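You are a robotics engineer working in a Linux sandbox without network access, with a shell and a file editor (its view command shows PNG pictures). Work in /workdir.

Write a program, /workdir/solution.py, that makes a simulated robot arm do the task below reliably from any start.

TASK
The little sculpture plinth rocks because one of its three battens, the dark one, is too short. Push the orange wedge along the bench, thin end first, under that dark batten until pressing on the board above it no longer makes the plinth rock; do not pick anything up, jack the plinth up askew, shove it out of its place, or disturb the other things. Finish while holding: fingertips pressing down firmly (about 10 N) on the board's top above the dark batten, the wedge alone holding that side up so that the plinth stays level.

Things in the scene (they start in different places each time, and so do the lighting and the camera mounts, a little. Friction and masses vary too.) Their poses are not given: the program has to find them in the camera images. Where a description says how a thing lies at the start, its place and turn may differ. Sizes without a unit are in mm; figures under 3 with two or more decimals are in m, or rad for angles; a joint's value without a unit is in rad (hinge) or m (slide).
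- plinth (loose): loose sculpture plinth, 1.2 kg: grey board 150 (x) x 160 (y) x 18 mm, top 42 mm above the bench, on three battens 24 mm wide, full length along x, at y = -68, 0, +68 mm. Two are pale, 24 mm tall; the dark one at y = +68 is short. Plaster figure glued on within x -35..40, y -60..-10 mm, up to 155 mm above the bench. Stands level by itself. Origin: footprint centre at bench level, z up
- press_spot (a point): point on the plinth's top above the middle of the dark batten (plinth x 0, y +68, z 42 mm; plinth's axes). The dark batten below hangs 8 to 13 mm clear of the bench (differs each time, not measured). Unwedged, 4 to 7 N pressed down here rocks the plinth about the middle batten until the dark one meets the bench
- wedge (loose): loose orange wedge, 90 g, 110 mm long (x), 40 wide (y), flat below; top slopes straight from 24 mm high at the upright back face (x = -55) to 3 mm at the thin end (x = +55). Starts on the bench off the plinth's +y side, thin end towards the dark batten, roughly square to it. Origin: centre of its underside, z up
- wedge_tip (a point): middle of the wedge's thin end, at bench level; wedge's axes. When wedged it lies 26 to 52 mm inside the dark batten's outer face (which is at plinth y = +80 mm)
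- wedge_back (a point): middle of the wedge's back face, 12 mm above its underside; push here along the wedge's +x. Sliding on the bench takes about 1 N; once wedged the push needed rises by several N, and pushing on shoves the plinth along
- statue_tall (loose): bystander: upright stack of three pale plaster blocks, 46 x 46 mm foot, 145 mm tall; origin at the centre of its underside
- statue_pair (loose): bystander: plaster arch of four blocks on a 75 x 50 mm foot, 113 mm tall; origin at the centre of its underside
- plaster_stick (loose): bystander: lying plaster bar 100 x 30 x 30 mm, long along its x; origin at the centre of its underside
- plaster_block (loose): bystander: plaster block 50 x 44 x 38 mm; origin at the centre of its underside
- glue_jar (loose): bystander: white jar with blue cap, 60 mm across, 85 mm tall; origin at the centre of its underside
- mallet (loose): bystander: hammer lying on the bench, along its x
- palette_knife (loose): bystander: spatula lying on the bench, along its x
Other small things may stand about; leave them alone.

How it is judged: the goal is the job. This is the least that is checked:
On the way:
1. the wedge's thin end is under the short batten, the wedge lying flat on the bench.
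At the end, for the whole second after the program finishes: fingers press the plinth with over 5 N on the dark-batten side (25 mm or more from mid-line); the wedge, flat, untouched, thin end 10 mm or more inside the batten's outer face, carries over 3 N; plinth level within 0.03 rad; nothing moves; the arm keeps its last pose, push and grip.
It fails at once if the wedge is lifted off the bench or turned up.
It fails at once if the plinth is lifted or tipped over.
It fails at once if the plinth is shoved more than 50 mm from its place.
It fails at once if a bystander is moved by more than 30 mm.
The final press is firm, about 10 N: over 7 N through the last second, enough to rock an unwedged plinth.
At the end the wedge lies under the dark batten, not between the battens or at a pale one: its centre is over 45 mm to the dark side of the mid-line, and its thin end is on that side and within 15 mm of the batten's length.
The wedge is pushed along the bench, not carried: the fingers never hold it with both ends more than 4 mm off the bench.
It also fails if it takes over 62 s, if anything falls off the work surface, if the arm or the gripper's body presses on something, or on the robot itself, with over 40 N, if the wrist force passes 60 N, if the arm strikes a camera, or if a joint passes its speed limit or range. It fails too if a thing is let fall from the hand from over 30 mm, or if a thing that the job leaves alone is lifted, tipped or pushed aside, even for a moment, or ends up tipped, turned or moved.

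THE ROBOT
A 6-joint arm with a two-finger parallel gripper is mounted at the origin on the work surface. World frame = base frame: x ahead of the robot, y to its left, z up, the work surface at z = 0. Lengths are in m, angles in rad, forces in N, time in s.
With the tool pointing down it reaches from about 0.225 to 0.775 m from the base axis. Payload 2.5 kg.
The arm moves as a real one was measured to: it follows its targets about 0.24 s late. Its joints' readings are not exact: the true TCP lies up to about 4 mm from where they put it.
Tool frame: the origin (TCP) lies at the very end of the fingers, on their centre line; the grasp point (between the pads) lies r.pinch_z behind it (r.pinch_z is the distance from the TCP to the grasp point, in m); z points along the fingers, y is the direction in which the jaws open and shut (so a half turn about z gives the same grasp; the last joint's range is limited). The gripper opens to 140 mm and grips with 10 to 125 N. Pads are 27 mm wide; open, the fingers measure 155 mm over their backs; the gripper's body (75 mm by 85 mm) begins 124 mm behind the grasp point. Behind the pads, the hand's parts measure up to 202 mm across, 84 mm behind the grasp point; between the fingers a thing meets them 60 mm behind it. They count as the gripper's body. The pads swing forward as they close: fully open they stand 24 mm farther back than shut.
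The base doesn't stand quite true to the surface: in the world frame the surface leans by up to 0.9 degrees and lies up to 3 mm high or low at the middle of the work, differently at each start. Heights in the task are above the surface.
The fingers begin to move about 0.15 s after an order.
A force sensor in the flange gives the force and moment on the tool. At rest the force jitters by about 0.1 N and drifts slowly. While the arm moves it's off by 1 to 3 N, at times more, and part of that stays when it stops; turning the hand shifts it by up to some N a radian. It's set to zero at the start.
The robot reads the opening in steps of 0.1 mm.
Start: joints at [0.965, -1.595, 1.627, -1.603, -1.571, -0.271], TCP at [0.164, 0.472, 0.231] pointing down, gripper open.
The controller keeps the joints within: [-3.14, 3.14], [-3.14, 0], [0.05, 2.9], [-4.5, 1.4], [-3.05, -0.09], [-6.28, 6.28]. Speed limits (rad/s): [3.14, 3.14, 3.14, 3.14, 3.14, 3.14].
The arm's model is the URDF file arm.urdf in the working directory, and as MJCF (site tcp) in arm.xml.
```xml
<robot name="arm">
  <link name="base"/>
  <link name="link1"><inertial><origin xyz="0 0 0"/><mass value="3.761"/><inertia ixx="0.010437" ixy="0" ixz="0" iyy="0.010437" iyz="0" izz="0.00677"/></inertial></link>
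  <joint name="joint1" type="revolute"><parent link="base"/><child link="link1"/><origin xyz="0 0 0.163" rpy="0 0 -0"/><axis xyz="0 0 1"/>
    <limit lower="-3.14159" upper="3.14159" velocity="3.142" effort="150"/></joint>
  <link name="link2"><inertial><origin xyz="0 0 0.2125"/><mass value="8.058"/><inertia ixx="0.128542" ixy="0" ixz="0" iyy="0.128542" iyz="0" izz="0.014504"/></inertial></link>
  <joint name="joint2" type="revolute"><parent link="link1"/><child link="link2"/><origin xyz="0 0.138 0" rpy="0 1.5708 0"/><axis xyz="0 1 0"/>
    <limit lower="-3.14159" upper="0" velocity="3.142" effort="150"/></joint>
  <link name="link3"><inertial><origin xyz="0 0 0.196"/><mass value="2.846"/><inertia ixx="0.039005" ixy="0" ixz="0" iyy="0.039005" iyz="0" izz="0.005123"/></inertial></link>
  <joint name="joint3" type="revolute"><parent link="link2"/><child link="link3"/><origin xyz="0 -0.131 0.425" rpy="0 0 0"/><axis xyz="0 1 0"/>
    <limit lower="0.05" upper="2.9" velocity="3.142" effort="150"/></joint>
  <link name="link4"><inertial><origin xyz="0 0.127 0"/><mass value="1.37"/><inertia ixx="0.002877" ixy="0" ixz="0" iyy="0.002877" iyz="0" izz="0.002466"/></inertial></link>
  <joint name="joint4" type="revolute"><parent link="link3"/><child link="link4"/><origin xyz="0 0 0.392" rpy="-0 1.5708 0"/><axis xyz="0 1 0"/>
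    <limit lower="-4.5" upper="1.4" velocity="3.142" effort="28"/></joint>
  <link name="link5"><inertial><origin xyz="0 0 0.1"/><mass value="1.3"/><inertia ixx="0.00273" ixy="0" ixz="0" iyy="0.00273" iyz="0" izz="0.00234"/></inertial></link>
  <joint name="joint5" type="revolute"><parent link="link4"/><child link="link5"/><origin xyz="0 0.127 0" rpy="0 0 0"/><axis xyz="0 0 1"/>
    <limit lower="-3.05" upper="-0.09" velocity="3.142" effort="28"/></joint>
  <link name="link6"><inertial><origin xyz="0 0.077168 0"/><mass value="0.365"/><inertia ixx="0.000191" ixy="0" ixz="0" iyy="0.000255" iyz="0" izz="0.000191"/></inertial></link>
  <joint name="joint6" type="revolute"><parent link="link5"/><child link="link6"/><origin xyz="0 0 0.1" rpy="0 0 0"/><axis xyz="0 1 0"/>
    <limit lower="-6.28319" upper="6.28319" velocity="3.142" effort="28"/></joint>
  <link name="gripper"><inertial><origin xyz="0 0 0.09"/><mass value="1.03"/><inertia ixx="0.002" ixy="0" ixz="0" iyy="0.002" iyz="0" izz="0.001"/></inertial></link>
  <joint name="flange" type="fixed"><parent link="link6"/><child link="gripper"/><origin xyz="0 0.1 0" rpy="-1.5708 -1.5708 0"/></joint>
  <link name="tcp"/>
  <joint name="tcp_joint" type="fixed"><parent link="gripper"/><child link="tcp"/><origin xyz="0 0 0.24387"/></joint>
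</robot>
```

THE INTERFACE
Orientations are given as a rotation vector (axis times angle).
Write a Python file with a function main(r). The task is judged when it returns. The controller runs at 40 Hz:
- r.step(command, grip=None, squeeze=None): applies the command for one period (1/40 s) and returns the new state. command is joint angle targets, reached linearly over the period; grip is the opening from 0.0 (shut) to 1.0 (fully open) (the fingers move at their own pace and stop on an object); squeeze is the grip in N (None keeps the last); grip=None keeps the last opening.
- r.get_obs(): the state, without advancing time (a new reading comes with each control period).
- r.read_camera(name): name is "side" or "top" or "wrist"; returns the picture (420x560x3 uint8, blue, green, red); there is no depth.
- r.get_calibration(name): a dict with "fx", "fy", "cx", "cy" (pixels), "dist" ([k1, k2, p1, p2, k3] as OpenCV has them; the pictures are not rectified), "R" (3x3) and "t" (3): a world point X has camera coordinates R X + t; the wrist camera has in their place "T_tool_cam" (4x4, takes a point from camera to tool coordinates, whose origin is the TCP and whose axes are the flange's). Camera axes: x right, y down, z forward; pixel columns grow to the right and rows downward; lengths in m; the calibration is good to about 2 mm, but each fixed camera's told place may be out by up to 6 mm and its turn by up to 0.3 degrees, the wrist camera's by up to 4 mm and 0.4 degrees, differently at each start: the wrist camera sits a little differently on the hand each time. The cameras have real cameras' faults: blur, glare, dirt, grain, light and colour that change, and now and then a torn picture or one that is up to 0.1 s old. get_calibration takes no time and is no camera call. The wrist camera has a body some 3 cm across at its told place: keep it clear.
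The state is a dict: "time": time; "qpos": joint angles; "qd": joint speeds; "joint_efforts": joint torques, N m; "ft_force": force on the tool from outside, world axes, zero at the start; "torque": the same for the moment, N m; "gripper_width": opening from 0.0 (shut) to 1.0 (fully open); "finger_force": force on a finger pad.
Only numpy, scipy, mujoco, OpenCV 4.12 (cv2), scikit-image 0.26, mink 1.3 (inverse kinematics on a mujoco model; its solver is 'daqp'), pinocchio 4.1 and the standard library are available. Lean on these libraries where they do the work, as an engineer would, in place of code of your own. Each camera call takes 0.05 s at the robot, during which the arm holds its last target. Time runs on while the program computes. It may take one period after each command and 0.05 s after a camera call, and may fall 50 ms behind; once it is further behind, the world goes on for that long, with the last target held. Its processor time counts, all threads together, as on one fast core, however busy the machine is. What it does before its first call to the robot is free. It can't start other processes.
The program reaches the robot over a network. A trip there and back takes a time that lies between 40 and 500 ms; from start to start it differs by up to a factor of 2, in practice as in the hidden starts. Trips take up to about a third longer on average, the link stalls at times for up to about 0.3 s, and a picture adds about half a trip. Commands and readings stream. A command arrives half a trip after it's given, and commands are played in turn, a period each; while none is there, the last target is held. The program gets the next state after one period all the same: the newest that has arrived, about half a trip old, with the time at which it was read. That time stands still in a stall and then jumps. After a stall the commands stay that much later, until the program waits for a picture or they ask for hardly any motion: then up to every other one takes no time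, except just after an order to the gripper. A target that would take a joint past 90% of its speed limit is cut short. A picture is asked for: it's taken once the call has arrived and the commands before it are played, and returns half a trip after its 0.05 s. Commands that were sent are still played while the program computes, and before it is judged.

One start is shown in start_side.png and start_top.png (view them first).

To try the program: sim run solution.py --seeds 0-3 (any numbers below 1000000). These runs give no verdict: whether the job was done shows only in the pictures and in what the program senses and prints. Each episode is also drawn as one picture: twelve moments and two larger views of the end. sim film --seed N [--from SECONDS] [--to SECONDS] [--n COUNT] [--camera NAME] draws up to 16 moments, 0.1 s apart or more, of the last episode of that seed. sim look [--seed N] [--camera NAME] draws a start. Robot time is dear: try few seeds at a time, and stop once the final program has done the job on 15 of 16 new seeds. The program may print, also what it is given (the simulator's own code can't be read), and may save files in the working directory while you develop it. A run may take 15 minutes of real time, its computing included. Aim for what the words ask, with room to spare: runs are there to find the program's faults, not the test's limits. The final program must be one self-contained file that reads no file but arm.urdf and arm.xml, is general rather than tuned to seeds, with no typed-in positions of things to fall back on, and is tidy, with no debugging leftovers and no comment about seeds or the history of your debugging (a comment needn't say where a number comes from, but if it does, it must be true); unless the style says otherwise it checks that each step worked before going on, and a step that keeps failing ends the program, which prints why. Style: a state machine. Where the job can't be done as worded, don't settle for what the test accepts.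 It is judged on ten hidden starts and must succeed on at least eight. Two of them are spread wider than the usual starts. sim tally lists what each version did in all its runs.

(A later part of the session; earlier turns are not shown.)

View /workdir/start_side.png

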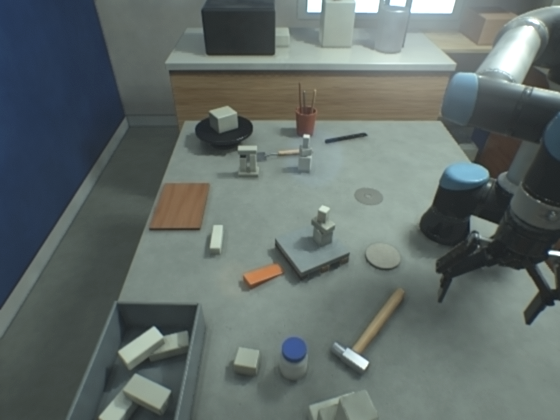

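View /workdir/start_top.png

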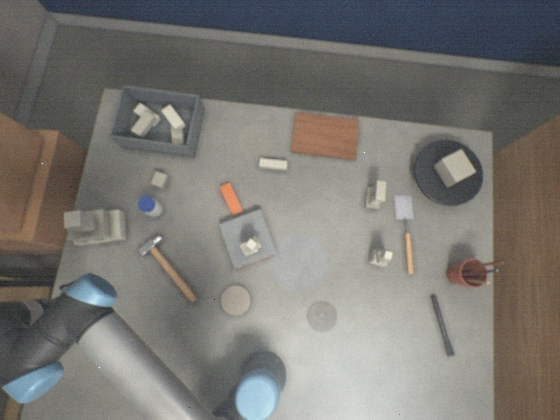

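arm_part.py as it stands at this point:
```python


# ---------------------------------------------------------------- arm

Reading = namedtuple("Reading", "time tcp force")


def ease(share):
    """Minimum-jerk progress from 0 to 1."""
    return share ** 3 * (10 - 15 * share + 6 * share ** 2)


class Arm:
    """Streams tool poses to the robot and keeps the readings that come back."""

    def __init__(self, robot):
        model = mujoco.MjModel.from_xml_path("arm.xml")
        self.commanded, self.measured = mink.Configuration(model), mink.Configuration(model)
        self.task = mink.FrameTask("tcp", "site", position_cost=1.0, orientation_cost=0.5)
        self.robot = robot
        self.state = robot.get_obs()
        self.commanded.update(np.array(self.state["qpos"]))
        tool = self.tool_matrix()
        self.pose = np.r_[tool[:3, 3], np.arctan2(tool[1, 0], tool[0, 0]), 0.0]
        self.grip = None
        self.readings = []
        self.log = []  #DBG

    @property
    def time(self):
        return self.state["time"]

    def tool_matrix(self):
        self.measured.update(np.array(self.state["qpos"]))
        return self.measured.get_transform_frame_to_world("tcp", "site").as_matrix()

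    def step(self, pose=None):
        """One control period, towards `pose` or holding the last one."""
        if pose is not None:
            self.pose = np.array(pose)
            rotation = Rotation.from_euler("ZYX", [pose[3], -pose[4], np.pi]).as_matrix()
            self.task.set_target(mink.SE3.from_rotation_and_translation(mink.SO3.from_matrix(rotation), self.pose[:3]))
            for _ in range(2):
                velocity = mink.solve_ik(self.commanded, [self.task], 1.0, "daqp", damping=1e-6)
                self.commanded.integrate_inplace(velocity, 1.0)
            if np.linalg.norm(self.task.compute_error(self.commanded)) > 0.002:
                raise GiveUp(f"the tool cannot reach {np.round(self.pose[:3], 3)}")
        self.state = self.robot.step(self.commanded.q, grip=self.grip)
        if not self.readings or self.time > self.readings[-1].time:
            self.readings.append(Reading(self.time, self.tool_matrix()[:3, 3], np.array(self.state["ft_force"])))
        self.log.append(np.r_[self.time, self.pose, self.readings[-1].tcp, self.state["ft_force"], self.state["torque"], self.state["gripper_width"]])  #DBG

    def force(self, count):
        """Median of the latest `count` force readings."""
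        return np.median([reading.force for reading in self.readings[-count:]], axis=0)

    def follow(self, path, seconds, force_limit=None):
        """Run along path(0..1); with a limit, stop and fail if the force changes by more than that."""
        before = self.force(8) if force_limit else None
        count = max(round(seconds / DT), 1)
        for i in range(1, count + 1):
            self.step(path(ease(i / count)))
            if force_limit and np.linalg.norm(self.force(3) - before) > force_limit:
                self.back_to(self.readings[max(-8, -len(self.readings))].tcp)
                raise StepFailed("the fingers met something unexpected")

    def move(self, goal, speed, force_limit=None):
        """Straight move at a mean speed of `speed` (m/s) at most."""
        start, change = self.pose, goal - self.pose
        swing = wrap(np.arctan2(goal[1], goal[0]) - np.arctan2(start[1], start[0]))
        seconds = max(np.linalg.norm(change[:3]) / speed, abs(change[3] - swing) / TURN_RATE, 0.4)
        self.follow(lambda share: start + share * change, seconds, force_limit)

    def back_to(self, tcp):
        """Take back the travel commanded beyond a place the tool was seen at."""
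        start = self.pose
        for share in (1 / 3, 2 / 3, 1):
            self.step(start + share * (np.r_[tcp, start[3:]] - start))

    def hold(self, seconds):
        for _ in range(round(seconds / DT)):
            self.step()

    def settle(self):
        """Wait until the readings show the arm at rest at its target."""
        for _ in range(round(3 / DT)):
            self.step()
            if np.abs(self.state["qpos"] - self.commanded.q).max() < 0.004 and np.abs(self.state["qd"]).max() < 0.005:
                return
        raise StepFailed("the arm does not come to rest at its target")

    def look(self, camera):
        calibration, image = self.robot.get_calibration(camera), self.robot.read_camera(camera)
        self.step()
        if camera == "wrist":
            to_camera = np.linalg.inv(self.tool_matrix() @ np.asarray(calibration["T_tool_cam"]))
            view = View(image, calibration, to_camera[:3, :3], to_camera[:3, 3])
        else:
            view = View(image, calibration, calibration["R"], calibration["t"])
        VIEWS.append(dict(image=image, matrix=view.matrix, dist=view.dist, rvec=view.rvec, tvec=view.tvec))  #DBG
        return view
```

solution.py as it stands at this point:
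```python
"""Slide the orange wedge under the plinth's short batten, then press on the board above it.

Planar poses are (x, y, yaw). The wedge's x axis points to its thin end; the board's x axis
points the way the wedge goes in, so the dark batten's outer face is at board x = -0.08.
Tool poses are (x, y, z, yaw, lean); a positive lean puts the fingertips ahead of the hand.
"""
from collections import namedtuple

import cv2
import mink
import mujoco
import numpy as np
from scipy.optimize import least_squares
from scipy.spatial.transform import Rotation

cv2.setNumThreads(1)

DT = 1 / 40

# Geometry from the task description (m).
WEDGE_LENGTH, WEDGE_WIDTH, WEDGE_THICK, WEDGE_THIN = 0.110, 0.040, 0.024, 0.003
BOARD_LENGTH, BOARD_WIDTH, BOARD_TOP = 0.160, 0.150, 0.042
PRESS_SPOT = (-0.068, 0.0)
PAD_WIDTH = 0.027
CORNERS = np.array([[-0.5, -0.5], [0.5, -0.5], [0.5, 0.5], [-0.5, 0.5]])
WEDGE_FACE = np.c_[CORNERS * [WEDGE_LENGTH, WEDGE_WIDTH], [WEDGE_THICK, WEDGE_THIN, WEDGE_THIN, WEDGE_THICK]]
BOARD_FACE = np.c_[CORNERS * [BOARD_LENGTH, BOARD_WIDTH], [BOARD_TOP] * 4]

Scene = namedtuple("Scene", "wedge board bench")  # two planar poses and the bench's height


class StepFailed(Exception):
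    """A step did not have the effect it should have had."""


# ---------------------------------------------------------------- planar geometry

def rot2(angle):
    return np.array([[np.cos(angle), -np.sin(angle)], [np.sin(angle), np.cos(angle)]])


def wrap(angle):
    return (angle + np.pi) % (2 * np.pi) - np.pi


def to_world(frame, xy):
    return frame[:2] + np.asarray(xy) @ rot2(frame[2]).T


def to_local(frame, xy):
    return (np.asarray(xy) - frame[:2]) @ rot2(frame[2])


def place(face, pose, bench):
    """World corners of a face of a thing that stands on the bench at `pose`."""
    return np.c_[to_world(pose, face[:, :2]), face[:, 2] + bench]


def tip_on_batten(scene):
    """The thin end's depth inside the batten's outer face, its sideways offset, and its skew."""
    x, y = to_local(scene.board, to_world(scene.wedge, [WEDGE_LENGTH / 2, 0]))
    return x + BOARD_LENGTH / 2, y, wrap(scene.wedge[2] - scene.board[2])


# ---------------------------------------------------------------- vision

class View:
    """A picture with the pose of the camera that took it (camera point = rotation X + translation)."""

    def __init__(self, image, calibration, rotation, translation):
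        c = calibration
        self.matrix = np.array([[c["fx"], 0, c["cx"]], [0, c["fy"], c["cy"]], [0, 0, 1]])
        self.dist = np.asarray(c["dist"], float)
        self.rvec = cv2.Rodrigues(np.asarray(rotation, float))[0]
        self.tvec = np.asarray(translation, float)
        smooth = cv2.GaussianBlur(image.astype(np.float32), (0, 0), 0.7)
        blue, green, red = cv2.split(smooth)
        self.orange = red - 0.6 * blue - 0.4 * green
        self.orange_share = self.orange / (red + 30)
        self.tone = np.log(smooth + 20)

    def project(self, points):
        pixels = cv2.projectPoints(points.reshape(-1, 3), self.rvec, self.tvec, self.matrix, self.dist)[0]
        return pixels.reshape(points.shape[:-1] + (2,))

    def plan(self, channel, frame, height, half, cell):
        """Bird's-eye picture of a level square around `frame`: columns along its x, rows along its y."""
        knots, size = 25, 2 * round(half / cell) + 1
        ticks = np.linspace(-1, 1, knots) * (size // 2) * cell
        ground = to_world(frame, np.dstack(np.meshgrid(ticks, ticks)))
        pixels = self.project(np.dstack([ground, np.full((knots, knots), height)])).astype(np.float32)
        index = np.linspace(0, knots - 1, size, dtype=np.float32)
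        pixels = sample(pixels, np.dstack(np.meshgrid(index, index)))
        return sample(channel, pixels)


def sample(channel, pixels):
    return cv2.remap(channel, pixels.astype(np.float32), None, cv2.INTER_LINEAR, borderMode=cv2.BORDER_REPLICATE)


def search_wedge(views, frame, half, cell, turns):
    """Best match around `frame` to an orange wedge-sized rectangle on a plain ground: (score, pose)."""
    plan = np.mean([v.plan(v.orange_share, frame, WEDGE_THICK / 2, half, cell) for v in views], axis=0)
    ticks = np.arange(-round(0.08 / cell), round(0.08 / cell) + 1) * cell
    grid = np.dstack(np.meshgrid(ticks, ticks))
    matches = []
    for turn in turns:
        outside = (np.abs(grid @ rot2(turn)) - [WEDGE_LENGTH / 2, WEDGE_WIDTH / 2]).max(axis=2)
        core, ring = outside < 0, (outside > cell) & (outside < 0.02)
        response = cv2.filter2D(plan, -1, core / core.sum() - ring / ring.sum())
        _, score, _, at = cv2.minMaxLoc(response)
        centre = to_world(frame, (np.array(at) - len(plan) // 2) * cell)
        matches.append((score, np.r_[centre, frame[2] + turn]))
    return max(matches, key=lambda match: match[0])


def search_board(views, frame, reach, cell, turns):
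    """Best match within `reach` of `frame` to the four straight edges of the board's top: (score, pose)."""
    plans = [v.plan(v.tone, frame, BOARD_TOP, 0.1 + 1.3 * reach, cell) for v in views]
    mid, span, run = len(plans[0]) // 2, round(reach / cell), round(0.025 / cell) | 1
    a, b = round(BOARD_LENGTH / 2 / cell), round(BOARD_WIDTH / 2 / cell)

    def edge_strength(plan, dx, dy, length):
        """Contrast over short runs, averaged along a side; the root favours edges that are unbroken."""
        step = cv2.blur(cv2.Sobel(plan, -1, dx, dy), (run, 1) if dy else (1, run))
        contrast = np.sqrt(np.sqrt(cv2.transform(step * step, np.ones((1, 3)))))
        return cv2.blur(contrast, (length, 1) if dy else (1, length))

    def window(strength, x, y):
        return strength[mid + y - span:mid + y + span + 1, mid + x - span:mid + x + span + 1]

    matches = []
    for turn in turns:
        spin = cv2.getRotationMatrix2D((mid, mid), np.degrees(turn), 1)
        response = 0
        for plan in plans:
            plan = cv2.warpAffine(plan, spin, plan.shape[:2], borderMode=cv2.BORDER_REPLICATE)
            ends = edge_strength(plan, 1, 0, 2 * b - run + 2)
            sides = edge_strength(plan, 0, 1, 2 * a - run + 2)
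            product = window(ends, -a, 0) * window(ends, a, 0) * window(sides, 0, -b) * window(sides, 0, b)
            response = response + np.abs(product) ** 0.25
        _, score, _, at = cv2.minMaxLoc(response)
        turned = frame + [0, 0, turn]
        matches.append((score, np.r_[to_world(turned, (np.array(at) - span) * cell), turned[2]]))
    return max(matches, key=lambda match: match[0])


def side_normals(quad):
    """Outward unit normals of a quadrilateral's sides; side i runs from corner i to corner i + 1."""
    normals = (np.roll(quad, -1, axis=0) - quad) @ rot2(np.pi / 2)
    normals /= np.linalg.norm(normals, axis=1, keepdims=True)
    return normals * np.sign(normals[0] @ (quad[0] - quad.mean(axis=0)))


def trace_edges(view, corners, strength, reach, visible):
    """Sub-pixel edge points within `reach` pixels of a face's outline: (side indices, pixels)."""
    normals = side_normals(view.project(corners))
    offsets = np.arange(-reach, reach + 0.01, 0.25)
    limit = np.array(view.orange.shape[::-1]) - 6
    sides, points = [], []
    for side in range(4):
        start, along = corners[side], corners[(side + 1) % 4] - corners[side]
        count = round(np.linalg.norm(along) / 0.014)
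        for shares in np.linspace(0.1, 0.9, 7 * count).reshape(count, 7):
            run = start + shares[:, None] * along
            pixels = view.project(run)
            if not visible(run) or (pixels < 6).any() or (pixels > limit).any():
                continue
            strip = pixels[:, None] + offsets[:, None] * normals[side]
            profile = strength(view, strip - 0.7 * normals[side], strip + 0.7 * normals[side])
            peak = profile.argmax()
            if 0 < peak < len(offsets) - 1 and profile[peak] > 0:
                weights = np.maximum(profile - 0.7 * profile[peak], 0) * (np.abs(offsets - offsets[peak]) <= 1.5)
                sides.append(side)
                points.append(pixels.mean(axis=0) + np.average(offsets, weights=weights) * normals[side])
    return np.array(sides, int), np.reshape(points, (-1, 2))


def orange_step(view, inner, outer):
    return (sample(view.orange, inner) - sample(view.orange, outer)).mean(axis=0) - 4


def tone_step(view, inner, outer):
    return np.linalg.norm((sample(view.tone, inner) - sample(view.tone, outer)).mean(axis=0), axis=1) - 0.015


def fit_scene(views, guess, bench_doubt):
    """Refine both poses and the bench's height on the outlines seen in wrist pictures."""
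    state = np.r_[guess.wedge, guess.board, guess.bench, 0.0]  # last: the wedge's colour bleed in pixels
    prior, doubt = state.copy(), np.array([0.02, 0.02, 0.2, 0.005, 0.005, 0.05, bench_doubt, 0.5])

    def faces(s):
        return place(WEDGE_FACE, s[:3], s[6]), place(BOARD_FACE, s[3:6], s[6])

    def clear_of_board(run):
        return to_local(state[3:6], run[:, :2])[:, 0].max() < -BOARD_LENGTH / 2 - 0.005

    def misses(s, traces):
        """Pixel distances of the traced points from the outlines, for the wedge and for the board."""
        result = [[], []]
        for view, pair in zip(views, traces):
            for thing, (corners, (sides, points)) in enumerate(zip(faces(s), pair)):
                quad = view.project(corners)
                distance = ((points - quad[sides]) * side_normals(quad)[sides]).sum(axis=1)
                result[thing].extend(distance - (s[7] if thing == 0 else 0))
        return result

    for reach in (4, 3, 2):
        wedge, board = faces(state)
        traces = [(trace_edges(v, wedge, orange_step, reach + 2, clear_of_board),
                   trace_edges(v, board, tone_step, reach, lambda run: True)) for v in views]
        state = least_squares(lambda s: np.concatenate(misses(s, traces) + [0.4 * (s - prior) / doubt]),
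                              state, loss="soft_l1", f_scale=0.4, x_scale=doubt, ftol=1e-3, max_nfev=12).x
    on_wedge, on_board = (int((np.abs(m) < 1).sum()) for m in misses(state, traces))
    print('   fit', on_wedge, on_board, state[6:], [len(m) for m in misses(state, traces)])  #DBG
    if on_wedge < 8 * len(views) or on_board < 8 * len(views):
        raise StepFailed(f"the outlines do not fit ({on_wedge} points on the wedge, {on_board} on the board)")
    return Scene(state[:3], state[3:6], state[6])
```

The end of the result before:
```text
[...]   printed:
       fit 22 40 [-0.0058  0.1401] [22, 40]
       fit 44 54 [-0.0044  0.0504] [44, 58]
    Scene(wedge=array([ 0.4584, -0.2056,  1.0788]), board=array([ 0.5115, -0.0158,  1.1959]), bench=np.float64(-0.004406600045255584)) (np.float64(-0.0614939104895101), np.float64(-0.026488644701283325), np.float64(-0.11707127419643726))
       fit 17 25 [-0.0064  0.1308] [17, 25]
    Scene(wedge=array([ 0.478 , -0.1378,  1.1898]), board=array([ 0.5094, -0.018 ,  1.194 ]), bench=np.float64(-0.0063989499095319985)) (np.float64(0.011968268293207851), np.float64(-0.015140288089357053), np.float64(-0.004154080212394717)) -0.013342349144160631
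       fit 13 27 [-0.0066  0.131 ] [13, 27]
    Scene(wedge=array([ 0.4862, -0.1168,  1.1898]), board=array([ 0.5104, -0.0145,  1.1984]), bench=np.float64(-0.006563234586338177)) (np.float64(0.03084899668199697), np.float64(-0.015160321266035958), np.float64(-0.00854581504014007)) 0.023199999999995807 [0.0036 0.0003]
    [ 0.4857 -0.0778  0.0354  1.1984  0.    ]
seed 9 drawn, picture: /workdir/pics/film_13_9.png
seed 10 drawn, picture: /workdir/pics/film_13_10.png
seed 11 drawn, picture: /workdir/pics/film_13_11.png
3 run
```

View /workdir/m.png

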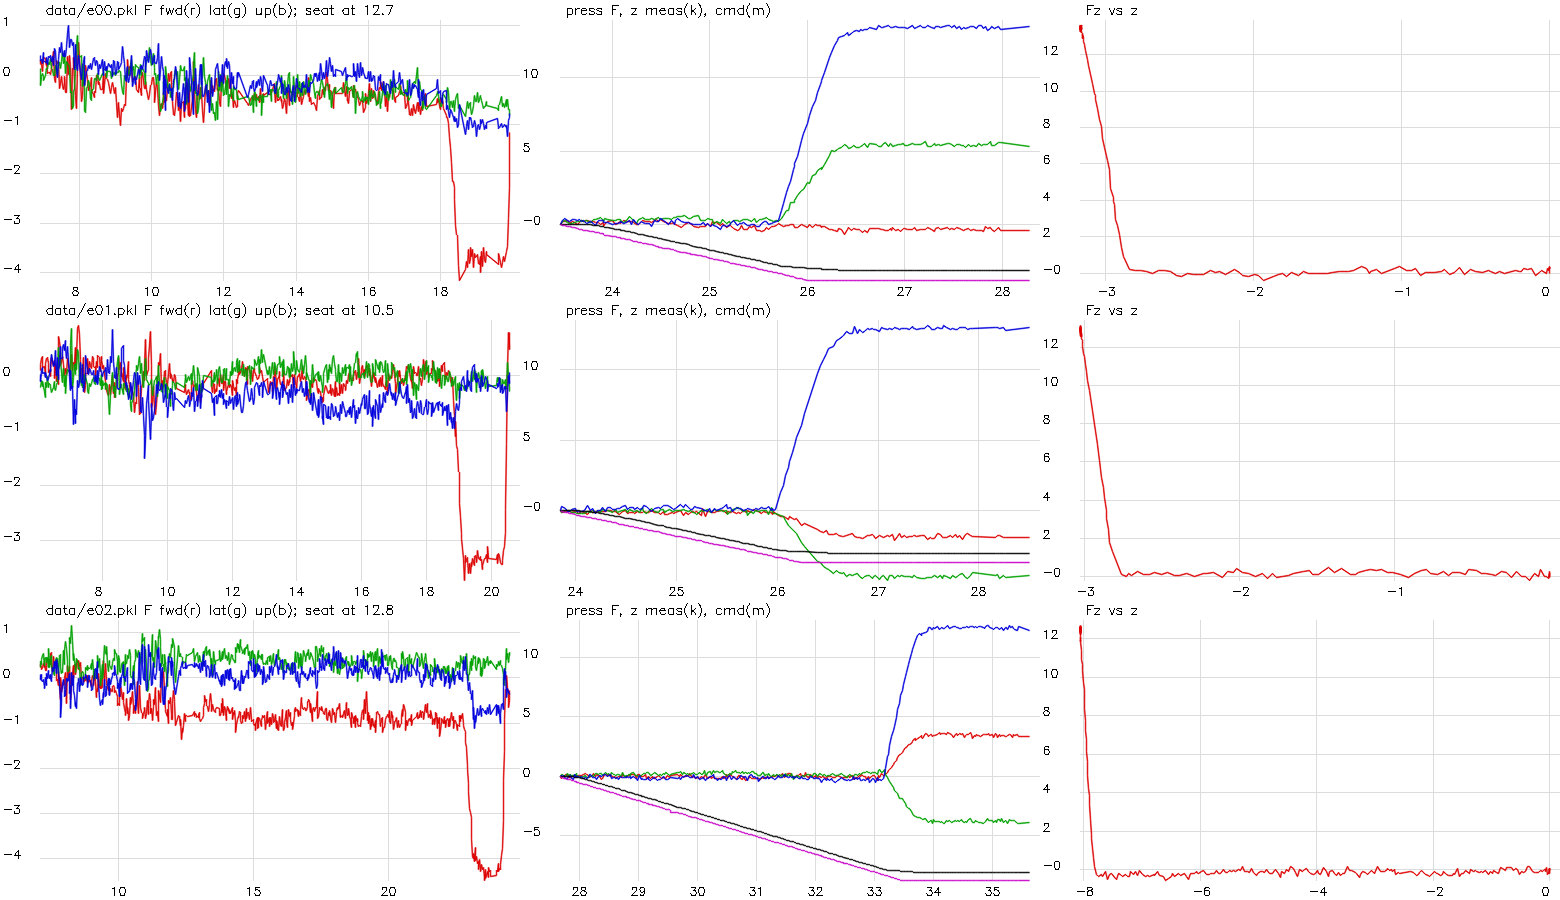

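```bash
cd /workdir; python3 - <<'E'
v=open('vision_part.py').read(); a=open('arm_part.py').read()
v=v.replace("from collections import namedtuple\n","from collections import Counter, namedtuple\nfrom enum import Enum, auto\n")
v=v.replace('''Scene = namedtuple(''','''# Looking (heights of the fingertips above the bench, m).
WORK_AREA, WORK_AREA_HALF = np.array([0.5, 0.0, 0.0]), 0.45  # the square searched: all of the bench in reach
HIGH, LOW = 0.21, 0.06
MIN_WEDGE_SCORE = 0.1

# Pushing.
PUSH_OPENING = 0.1    # fingers 14 mm apart: two contacts keep the back face square to the hand
PUSH_HEIGHT = 0.012
PUSH_LEAN = 0.1       # so that the tips touch the back face, not its top edge
STANDOFF = 0.012      # gap to the back face while coming down
MAX_CRAB = 0.15       # sideways travel per forward travel when steering to the batten's middle
ENTRY_DEPTH = 0.015   # the quick push ends here, short of any contact with the batten
SEATED_DEPTH = (0.020, 0.060)
SEAT_SPEED, SEAT_RISE = 0.0035, 1.6  # m/s, N
MAX_SHOVE = 0.015

# Pressing.
PRESS_FORCE = 10.0
TOUCH_RANGE = 0.010   # the board's top is felt for this far either side of where it was seen
TOUCH_SPEED, TOUCH_RISE = 0.002, 1.2  # m/s, N
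COMPLIANCE = 1 / np.array([7e3, 7e3, 14e3])  # m/N, roughly, of the arm resting on the board
MAX_GIVE = 0.0008     # a board that sinks further than this under the press is rocking

BUMP_FORCE = 7.0
TURN_RATE = 1.0       # mean speed of the last joint, rad/s
MAX_FAILURES = 3

Scene = namedtuple(''')
v=v.replace('''should have had."""
''','''should have had."""


class GiveUp(Exception):
    """Trying again would not help."""
''')
old=v[v.index("def search_wedge"):v.index("def search_board")]
v=v.replace(old,'''def search_wedge(views, frame, half, cell, turns, board=None):
    """Best match around `frame` to an orange wedge-sized rectangle on a plain ground: (score, pose).

    What a given `board` hides counts neither as orange nor as ground.
    """
    plan = np.mean([v.plan(v.orange_share, frame, WEDGE_THICK / 2, half, cell) for v in views], axis=0)
    if board is not None:
        ground = to_local(board, to_world(frame, square_grid(half, cell)))
        hidden = (np.abs(ground) < [BOARD_LENGTH / 2, BOARD_WIDTH / 2]).all(axis=2)
        plan[hidden] = np.percentile(plan, [50, 98]).mean()
    matches = []
    for turn in turns:
        local = square_grid(0.08, cell) @ rot2(turn)
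        outside = (np.abs(local) - [WEDGE_LENGTH / 2, WEDGE_WIDTH / 2]).max(axis=2)
        ring = (outside > cell) & (outside < 0.02)
        core, left, right = (cv2.filter2D(plan, -1, mask / mask.sum())
                             for mask in (outside < 0, ring & (local[..., 1] > 0), ring & (local[..., 1] < 0)))
        _, score, _, at = cv2.minMaxLoc(core - np.maximum(left, right))
        centre = to_world(frame, (np.array(at) - len(plan) // 2) * cell)
        matches.append((score, np.r_[centre, frame[2] + turn]))
    score, pose = max(matches, key=lambda match: match[0])
    print('   wedge score', round(score, 3))  #DBG
    if score < MIN_WEDGE_SCORE:
        raise StepFailed("no orange wedge in the pictures")
    return pose


''').replace("on a plain ground: (score, pose).\n","on a plain ground: its pose.\n")
v=v.replace('''def place(face''','''def square_grid(half, cell):
    ticks = np.arange(-round(half / cell), round(half / cell) + 1) * cell
    return np.dstack(np.meshgrid(ticks, ticks))


def place(face''')
v=v.replace("/ 0.014)","/ 0.011)").replace("BOARD_LENGTH / 2 - 0.005","BOARD_LENGTH / 2 - 0.003").replace("on_wedge < 8 * len(views) or on_board < 8 * len(views)","on_wedge < 6 * len(views) or on_board < 12 * len(views)")
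old=a[a.index("    def back_to"):a.index("    def hold")]
a=a.replace(old,'''    def shift(self, offset, speed, force_limit=None):
        self.move(self.pose + np.r_[offset, 0, 0], speed, force_limit)

    def back_to(self, tcp):
        """Take back the travel commanded beyond a place the tool was seen at."""
        start = self.pose
        for share in (1 / 3, 2 / 3, 1):
            self.step(start + share * (np.r_[tcp, start[3:]] - start))

    def creep(self, direction, speed, distance, rise):
        """Creep until the resistance steps up by `rise`; return the last reading before the step, or None.

        The force is compared with that of a moment ago, as the sensor's zero wanders. The target waits
        when the readings fall behind, so that a stalled link does not drive the fingers on blindly.
        """
        first, start = len(self.readings), self.pose[:3]
        while (self.pose[:3] - start) @ direction < distance:
            lead = (self.pose[:3] - self.readings[-1].tcp) @ direction
            self.step(self.pose + np.r_[direction, 0, 0] * (speed * DT if lead < speed * MAX_LAG else 0))
            recent = self.readings[max(first - 8, len(self.readings) - 50):]
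            resistance = -np.array([reading.force for reading in recent]) @ direction
            resistance -= np.median(resistance[:max(len(recent) - 15, 8)])
            if resistance[-2:].min() > rise:
                return recent[np.flatnonzero(resistance < rise / 2)[-1]]
            if self.time - self.readings[first - 1].time > 2 * distance / speed + 2:
                break
        return None

''')
v=v.replace("TURN_RATE = 1.0 ","MAX_LAG = 0.7         # how far a creeping target may run ahead of the readings, s\nTURN_RATE = 1.0 ")
a=a.replace('''        swing = wrap(np.arctan2(goal[1], goal[0]) - np.arctan2(start[1], start[0]))
        seconds = max(np.linalg.norm(change[:3]) / speed, abs(change[3] - swing) / TURN_RATE, 0.4)
''','''        turn = change[3] - self.swing_to(goal)
        seconds = max(np.linalg.norm(change[:3]) / speed, abs(turn) / TURN_RATE, 0.4)
''').replace('''    def follow(self''','''    def swing_to(self, goal):
        """About how far the base joint turns on the way to `goal`."""
        return wrap(np.arctan2(goal[1], goal[0]) - np.arctan2(self.pose[1], self.pose[0]))

    def follow(self''')
a=a.replace('''    def look(self''','''    def set_opening(self, opening):
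        self.grip = opening
        for _ in range(round(3 / DT)):
            self.step()
            if abs(self.state["gripper_width"] - opening) < 0.02:
                return
        raise StepFailed("the fingers do not reach their opening")

    def look(self''')
a=a.replace("self.readings[max(-8, -len(self.readings))].tcp","self.readings[-8:][0].tcp")
t='''

# ---------------------------------------------------------------- the job

class State(Enum):
    SURVEY = auto()    # find wedge and plinth in the fixed cameras
    INSPECT = auto()   # measure both from above with the wrist camera
    APPROACH = auto()  # measure again from close by and set the fingertips behind the wedge
    PUSH = auto()      # steer the thin end in under the batten
    SEAT = auto()      # creep on until the wedge takes load
    TOUCH = auto()     # feel for the board's top above the batten
    PRESS = auto()     # press, and check that the board does not give
    DONE = auto()


# Where to go on from when a state fails.
FALLBACK = {State.SURVEY: State.SURVEY, State.INSPECT: State.INSPECT, State.APPROACH: State.INSPECT,
            State.PUSH: State.INSPECT, State.SEAT: State.INSPECT, State.TOUCH: State.INSPECT,
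            State.PRESS: State.APPROACH}

UP = np.array([0.0, 0.0, 1.0])


class Job:
    """One method for each state; each returns the next state or raises StepFailed."""

    def __init__(self, robot):
        self.arm = Arm(robot)
        self.scene = None
        self.high_view = None    # wrist picture from above, for as long as nothing has been moved
        self.board_start = None
        self.first_touch = None  # reading at the moment the fingertips met the board
        self.zero = None         # force reading just before that

    def run(self):
        state, failures = State.SURVEY, Counter()
        while state is not State.DONE:
            MARKS.setdefault(state.name, len(self.arm.log))  #DBG
            try:
                state = getattr(self, state.name.lower())()
            except StepFailed as failure:
                self.say(f"{state.name} failed: {failure}")
                failures[state] += 1
                self.withdraw()
                if failures[state] == MAX_FAILURES:
                    raise GiveUp(f"{state.name} failed {MAX_FAILURES} times: {failure}") from None
                state = FALLBACK[state]

    def survey(self):
        views = [self.arm.look("top"), self.arm.look("side")]
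        wedge = search_wedge(views, WORK_AREA, WORK_AREA_HALF, 0.005, np.radians(np.arange(0, 180, 6)))
        # The thin end is the one with the plinth in front of it.
        unturned = self.arm.pose[3] + self.arm.swing_to(wedge)
        options = []
        for flip in (0, np.pi):
            pose = np.r_[wedge[:2], unturned + wrap(wedge[2] + flip - unturned)]
            ahead = np.r_[to_world(pose, [(WEDGE_LENGTH + BOARD_LENGTH) / 2 + 0.05, 0]), pose[2]]
            score, board = search_board(views, ahead, 0.075, 0.0025, np.radians(np.arange(-28, 29, 2)))
            options.append((score, Scene(pose, board, 0.0)))
        (worse, _), (better, self.scene) = sorted(options, key=lambda option: option[0])
        print('   board scores', better, worse)  #DBG
        if better < 1.1 * worse:
            raise StepFailed("cannot tell at which end of the wedge the plinth stands")
        return State.INSPECT

    def inspect(self):
        wedge, board, bench = self.scene
        self.arm.move(np.r_[wedge[:2], HIGH, wedge[2], 0], 0.3)
        self.arm.set_opening(1.0)
        self.arm.settle()
        view = self.arm.look("wrist")
        _, board = search_board([view], board, 0.03, 0.0015, np.radians(np.arange(-9, 10, 1.5)))
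        wedge = search_wedge([view], wedge, 0.11, 0.002, np.radians(np.arange(-21, 22, 3)), board)
        self.scene, self.high_view = fit_scene([view], Scene(wedge, board, bench), 0.005), view
        if self.board_start is None:
            self.board_start = self.scene.board
        return State.APPROACH

    def approach(self):
        self.arm.set_opening(PUSH_OPENING)
        self.arm.move(self.behind(self.scene.wedge, STANDOFF, LOW), 0.15)
        self.measure(self.scene, "ready")
        self.high_view = None
        self.arm.move(self.behind(self.scene.wedge, STANDOFF), 0.04, BUMP_FORCE)
        self.arm.settle()
        return State.PUSH if tip_on_batten(self.scene)[0] < ENTRY_DEPTH - 0.005 else State.SEAT

    def push(self):
        start, board, _ = self.scene
        depth, _, skew = tip_on_batten(self.scene)
        travel = ENTRY_DEPTH - depth
        offset = to_local(board, start[:2])[1] + travel * skew / 2
        offset -= np.clip(offset, -MAX_CRAB * travel, MAX_CRAB * travel)
        turn = np.clip(-skew, -travel / 0.12, travel / 0.12)  # a tighter curve would let the wedge slip
        goal = np.r_[to_world(board, [ENTRY_DEPTH - (BOARD_LENGTH + WEDGE_LENGTH) / 2, offset]), start[2] + turn]
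        self.arm.move(self.behind(start, 0), 0.02, BUMP_FORCE)
        self.scene = self.scene._replace(wedge=(start + goal) / 2)  # best guess, should the push be cut short
        self.arm.follow(lambda share: self.behind(start + share * (goal - start), 0), travel / 0.025, BUMP_FORCE)
        depth, offset, skew = self.measure(self.scene._replace(wedge=goal), "entered")
        if abs(depth - ENTRY_DEPTH) > 0.010 or abs(offset) > (BOARD_WIDTH - WEDGE_WIDTH) / 2 or abs(skew) > 0.2:
            raise StepFailed("the wedge did not go in where it should")
        return State.SEAT

    def seat(self):
        wedge, ahead = self.scene.wedge, self.heading()
        gap = max((self.behind(wedge, 0)[:3] - self.arm.pose[:3]) @ ahead, 0)
        start = self.arm.pose[:3] + gap * ahead
        self.arm.hold(0.25)
        contact = self.arm.creep(ahead, SEAT_SPEED, gap + SEATED_DEPTH[1] - tip_on_batten(self.scene)[0], SEAT_RISE)
        MARKS.setdefault('seated', len(self.arm.log))  #DBG
        advance = max((self.arm.pose[:3] - start) @ ahead, 0)
        self.scene = self.scene._replace(wedge=wedge + advance * ahead)
        if contact is None:
            raise StepFailed("the wedge met no resistance")
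        depth, _, _ = self.measure(self.scene, "seated")
        shove = np.linalg.norm(self.scene.board[:2] - self.board_start[:2])
        overrun = (self.arm.readings[-1].tcp - contact.tcp) @ ahead
        self.say(f"pushed {overrun * 1e3:.1f} mm past first contact; plinth {shove * 1e3:.1f} mm from its place")
        if shove > MAX_SHOVE:
            raise GiveUp("the plinth is being shoved along")
        if depth < SEATED_DEPTH[0]:
            raise StepFailed("the wedge met resistance too early")
        return State.TOUCH

    def touch(self):
        _, board, bench = self.scene
        spot = np.r_[to_world(board, PRESS_SPOT), bench + BOARD_TOP, board[2], 0]
        self.withdraw()
        self.arm.move(np.r_[spot[:2], self.arm.pose[2], spot[3:]], 0.1)
        self.arm.shift((spot[2] + TOUCH_RANGE - self.arm.pose[2]) * UP, 0.025, BUMP_FORCE)
        self.arm.settle()
        self.arm.hold(0.25)
        self.first_touch = self.arm.creep(-UP, TOUCH_SPEED, 2 * TOUCH_RANGE, TOUCH_RISE)
        if self.first_touch is None:
            raise StepFailed("the board's top was not where it was seen")
        free = [reading.force for reading in self.arm.readings if reading.time < self.first_touch.time]
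        self.zero = np.median(free[-30:], axis=0)
        self.say(f"touched the board {(self.first_touch.tcp[2] - spot[2]) * 1e3:+.1f} mm from its seen height")
        return State.PRESS

    def press(self):
        """Servo the force to straight down, then hold still and see that force and board stay put."""
        self.arm.back_to(np.r_[self.arm.pose[:2], self.first_touch.tcp[2] - PRESS_FORCE * COMPLIANCE[2]])
        self.arm.hold(0.5)
        steady = 0.0
        for _ in range(round(8 / DT)):
            force = self.arm.force(6) - self.zero
            give = self.first_touch.tcp[2] - self.arm.readings[-1].tcp[2]
            if give > MAX_GIVE and force[2] < PRESS_FORCE + 1:
                raise StepFailed(f"the plinth still rocks ({give * 1e3:.1f} mm at {force[2]:.1f} N)")
            error = force - PRESS_FORCE * UP
            if abs(error[2]) < 0.7 and np.linalg.norm(error[:2]) < 1.5:
                steady += DT
                self.arm.step()
            else:
                steady = 0.0
                self.arm.step(self.arm.pose + np.r_[0.8 * DT * COMPLIANCE * error, 0, 0])
            if steady > 1.0:
                self.say(f"done: holding {force[2]:.1f} N, the board gave {give * 1e3:.2f} mm")
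                return State.DONE
        raise StepFailed("the pressing force does not settle")

    def behind(self, wedge, gap, height=PUSH_HEIGHT):
        """Tool pose with the fingers' front edges `gap` behind the back face of a wedge at this pose."""
        xy = to_world(wedge, [-(WEDGE_LENGTH + PAD_WIDTH) / 2 - gap, 0])
        return np.r_[xy, self.scene.bench + height, wedge[2], PUSH_LEAN]

    def heading(self):
        return np.array([np.cos(self.arm.pose[3]), np.sin(self.arm.pose[3]), 0.0])

    def measure(self, guess, stage):
        """Update the scene from a wrist picture; return how the thin end lies to the batten."""
        self.arm.settle()
        earlier = [self.high_view] if self.high_view else []
        for pictures_left in (2, 1, 0):
            try:
                self.scene = fit_scene(earlier + [self.arm.look("wrist")], guess, 0.005 if earlier else 0.0005)
                break
            except StepFailed:
                if not pictures_left:
                    raise
        depth, offset, skew = tip_on_batten(self.scene)
        self.say(f"{stage}: thin end {depth * 1e3:.1f} mm in, {offset * 1e3:.1f} mm off centre, skew {skew:.3f} rad")
        return depth, offset, skew

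    def withdraw(self):
        """Get the fingers off the wedge without dragging it, and up clear of the board."""
        if self.scene is None:
            return
        if self.arm.pose[2] < self.scene.bench + WEDGE_THICK:
            self.arm.shift(-0.008 * self.heading(), 0.03)
        climb = self.scene.bench + BOARD_TOP + 0.025 - self.arm.pose[2]
        if climb > 0:
            self.arm.shift(climb * UP, 0.08)

    def say(self, text):
        print(f"{self.arm.time:5.1f} s  {text}")


def main(r):
    try:
        Job(r).run()
    except GiveUp as reason:
        print(f"Giving up: {reason}")
'''
open('dev.py','w').write(v+a+t)
E
cat > build.sh <<'E'
grep -v '#DBG' dev.py > solution.py
cat dev.py > dbg.py
cat >> dbg.py <<'F'

VIEWS=[];MARKS={}
def main(r):
    import pickle,glob
    j=Job(r)
    try: j.run()
    except GiveUp as e: print('GIVEUP',e)
    finally:
        m=MARKS; f='data/f%02d.pkl'%len(glob.glob('data/f*.pkl')); print(f)
        m.update(down=m.get('PUSH'),push=m.get('PUSH'),seat=m.get('SEAT'),press=m.get('PRESS',80)-80)
        pickle.dump((VIEWS,m,None,np.array(j.arm.log)),open(f,'wb'))
F
E
sh build.sh; sim run dbg.py --seeds 0-3; python3 plot.py data/f0*.pkl
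```

View /workdir/m.png

```text
seed 0: ran (35.98 s, 0.25 s of it while the program computed)
  peaks (forces smoothed over 0.04 s; joint_speed as a share of its limit): {'wrist_N': 12.51, 'joint_speed': 0.59}
  printed:
       wedge score 0.292
       board scores 1.4313254356384277 0.8793494701385498
       wedge score 0.259
       fit 28 52 [0.00046968 0.22414975] [28, 53]
       fit 56 74 [0.00184469 0.20366277] [56, 74]
      6.7 s  ready: thin end -61.1 mm in, 22.3 mm off centre, skew 0.067 rad
       fit 22 32 [0.00129864 0.23766291] [22, 32]
     12.4 s  entered: thin end 12.2 mm in, 10.7 mm off centre, skew 0.004 rad
       fit 16 39 [0.00100252 0.23295477] [16, 40]
     21.1 s  seated: thin end 40.9 mm in, 10.3 mm off centre, skew 0.006 rad
     21.1 s  pushed 1.4 mm past first contact; plinth 1.5 mm from its place
     29.7 s  touched the board +0.7 mm from its seen height
     34.4 s  done: holding 9.5 N, the board gave 0.17 mm
    data/f02.pkl
seed 1: ran (35.3 s, 0.27 s of it while the program computed)
  peaks (forces smoothed over 0.04 s; joint_speed as a share of its limit): {'wrist_N': 9.91, 'joint_speed': 0.6}
  printed:
       wedge score 0.356
       board scores 1.3064677715301514 0.6993389129638672
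       wedge score 0.379
       fit 28 42 [-0.0011809  0.1447254] [28, 51]
       fit 56 66 [-0.0005747   0.15512452] [56, 75]
      6.8 s  ready: thin end -38.9 mm in, -13.3 mm off centre, skew -0.025 rad
       fit 22 28 [-0.00306205  0.31289151] [22, 34]
     11.9 s  entered: thin end 12.7 mm in, -4.0 mm off centre, skew 0.003 rad
       fit 16 33 [-0.00351481  0.36125679] [16, 40]
     20.4 s  seated: thin end 38.1 mm in, -3.8 mm off centre, skew 0.002 rad
     20.4 s  pushed 1.5 mm past first contact; plinth 2.4 mm from its place
     27.7 s  touched the board +3.2 mm from its seen height
     33.9 s  done: holding 9.4 N, the board gave 0.22 mm
    data/f01.pkl
seed 2: ran (38.25 s, 0.28 s of it while the program computed)
  peaks (forces smoothed over 0.04 s; joint_speed as a share of its limit): {'wrist_N': 9.97, 'joint_speed': 0.4}
  printed:
       wedge score 0.344
       board scores 1.0482990741729736 0.613856315612793
       wedge score 0.243
       fit 28 43 [-0.00088275 -0.07235557] [28, 51]
       fit 56 68 [-0.0022751  -0.00530338] [56, 75]
      6.5 s  ready: thin end -53.3 mm in, -0.9 mm off centre, skew -0.136 rad
       fit 22 30 [-0.00368462  0.13661514] [22, 30]
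     12.3 s  entered: thin end 11.7 mm in, -0.3 mm off centre, skew 0.001 rad
       fit 14 38 [-0.00381338  0.11291777] [14, 38]
     22.9 s  seated: thin end 46.9 mm in, -0.9 mm off centre, skew -0.007 rad
     22.9 s  pushed 1.0 mm past first contact; plinth 0.1 mm from its place
     30.2 s  touched the board +3.1 mm from its seen height
     36.8 s  done: holding 9.5 N, the board gave 0.27 mm
    data/f03.pkl
seed 3: ran (34.88 s, 0.29 s of it while the program computed)
  peaks (forces smoothed over 0.04 s; joint_speed as a share of its limit): {'wrist_N': 9.63, 'joint_speed': 0.43}
  printed:
       wedge score 0.343
       board scores 1.5552351474761963 0.467144250869751
       wedge score 0.383
       fit 28 49 [-0.00221276  0.03193293] [28, 50]
       fit 56 75 [-0.00221161  0.05948931] [56, 77]
      6.2 s  ready: thin end -40.0 mm in, -29.4 mm off centre, skew -0.100 rad
       fit 22 32 [-0.00187502  0.08469548] [22, 32]
     11.4 s  entered: thin end 15.6 mm in, -19.0 mm off centre, skew 0.007 rad
       fit 16 38 [-0.00177808  0.06614437] [16, 38]
     18.1 s  seated: thin end 36.8 mm in, -18.5 mm off centre, skew 0.002 rad
     18.1 s  pushed 1.7 mm past first contact; plinth 2.0 mm from its place
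     27.2 s  touched the board -0.4 mm from its seen height
     33.5 s  done: holding 9.4 N, the board gave 0.29 mm
    data/f00.pkl
seed 0 drawn, picture: /workdir/pics/film_17_0.png
seed 1 drawn, picture: /workdir/pics/film_17_1.png
seed 2 drawn, picture: /workdir/pics/film_17_2.png
seed 3 drawn, picture: /workdir/pics/film_17_3.png
4 run
```

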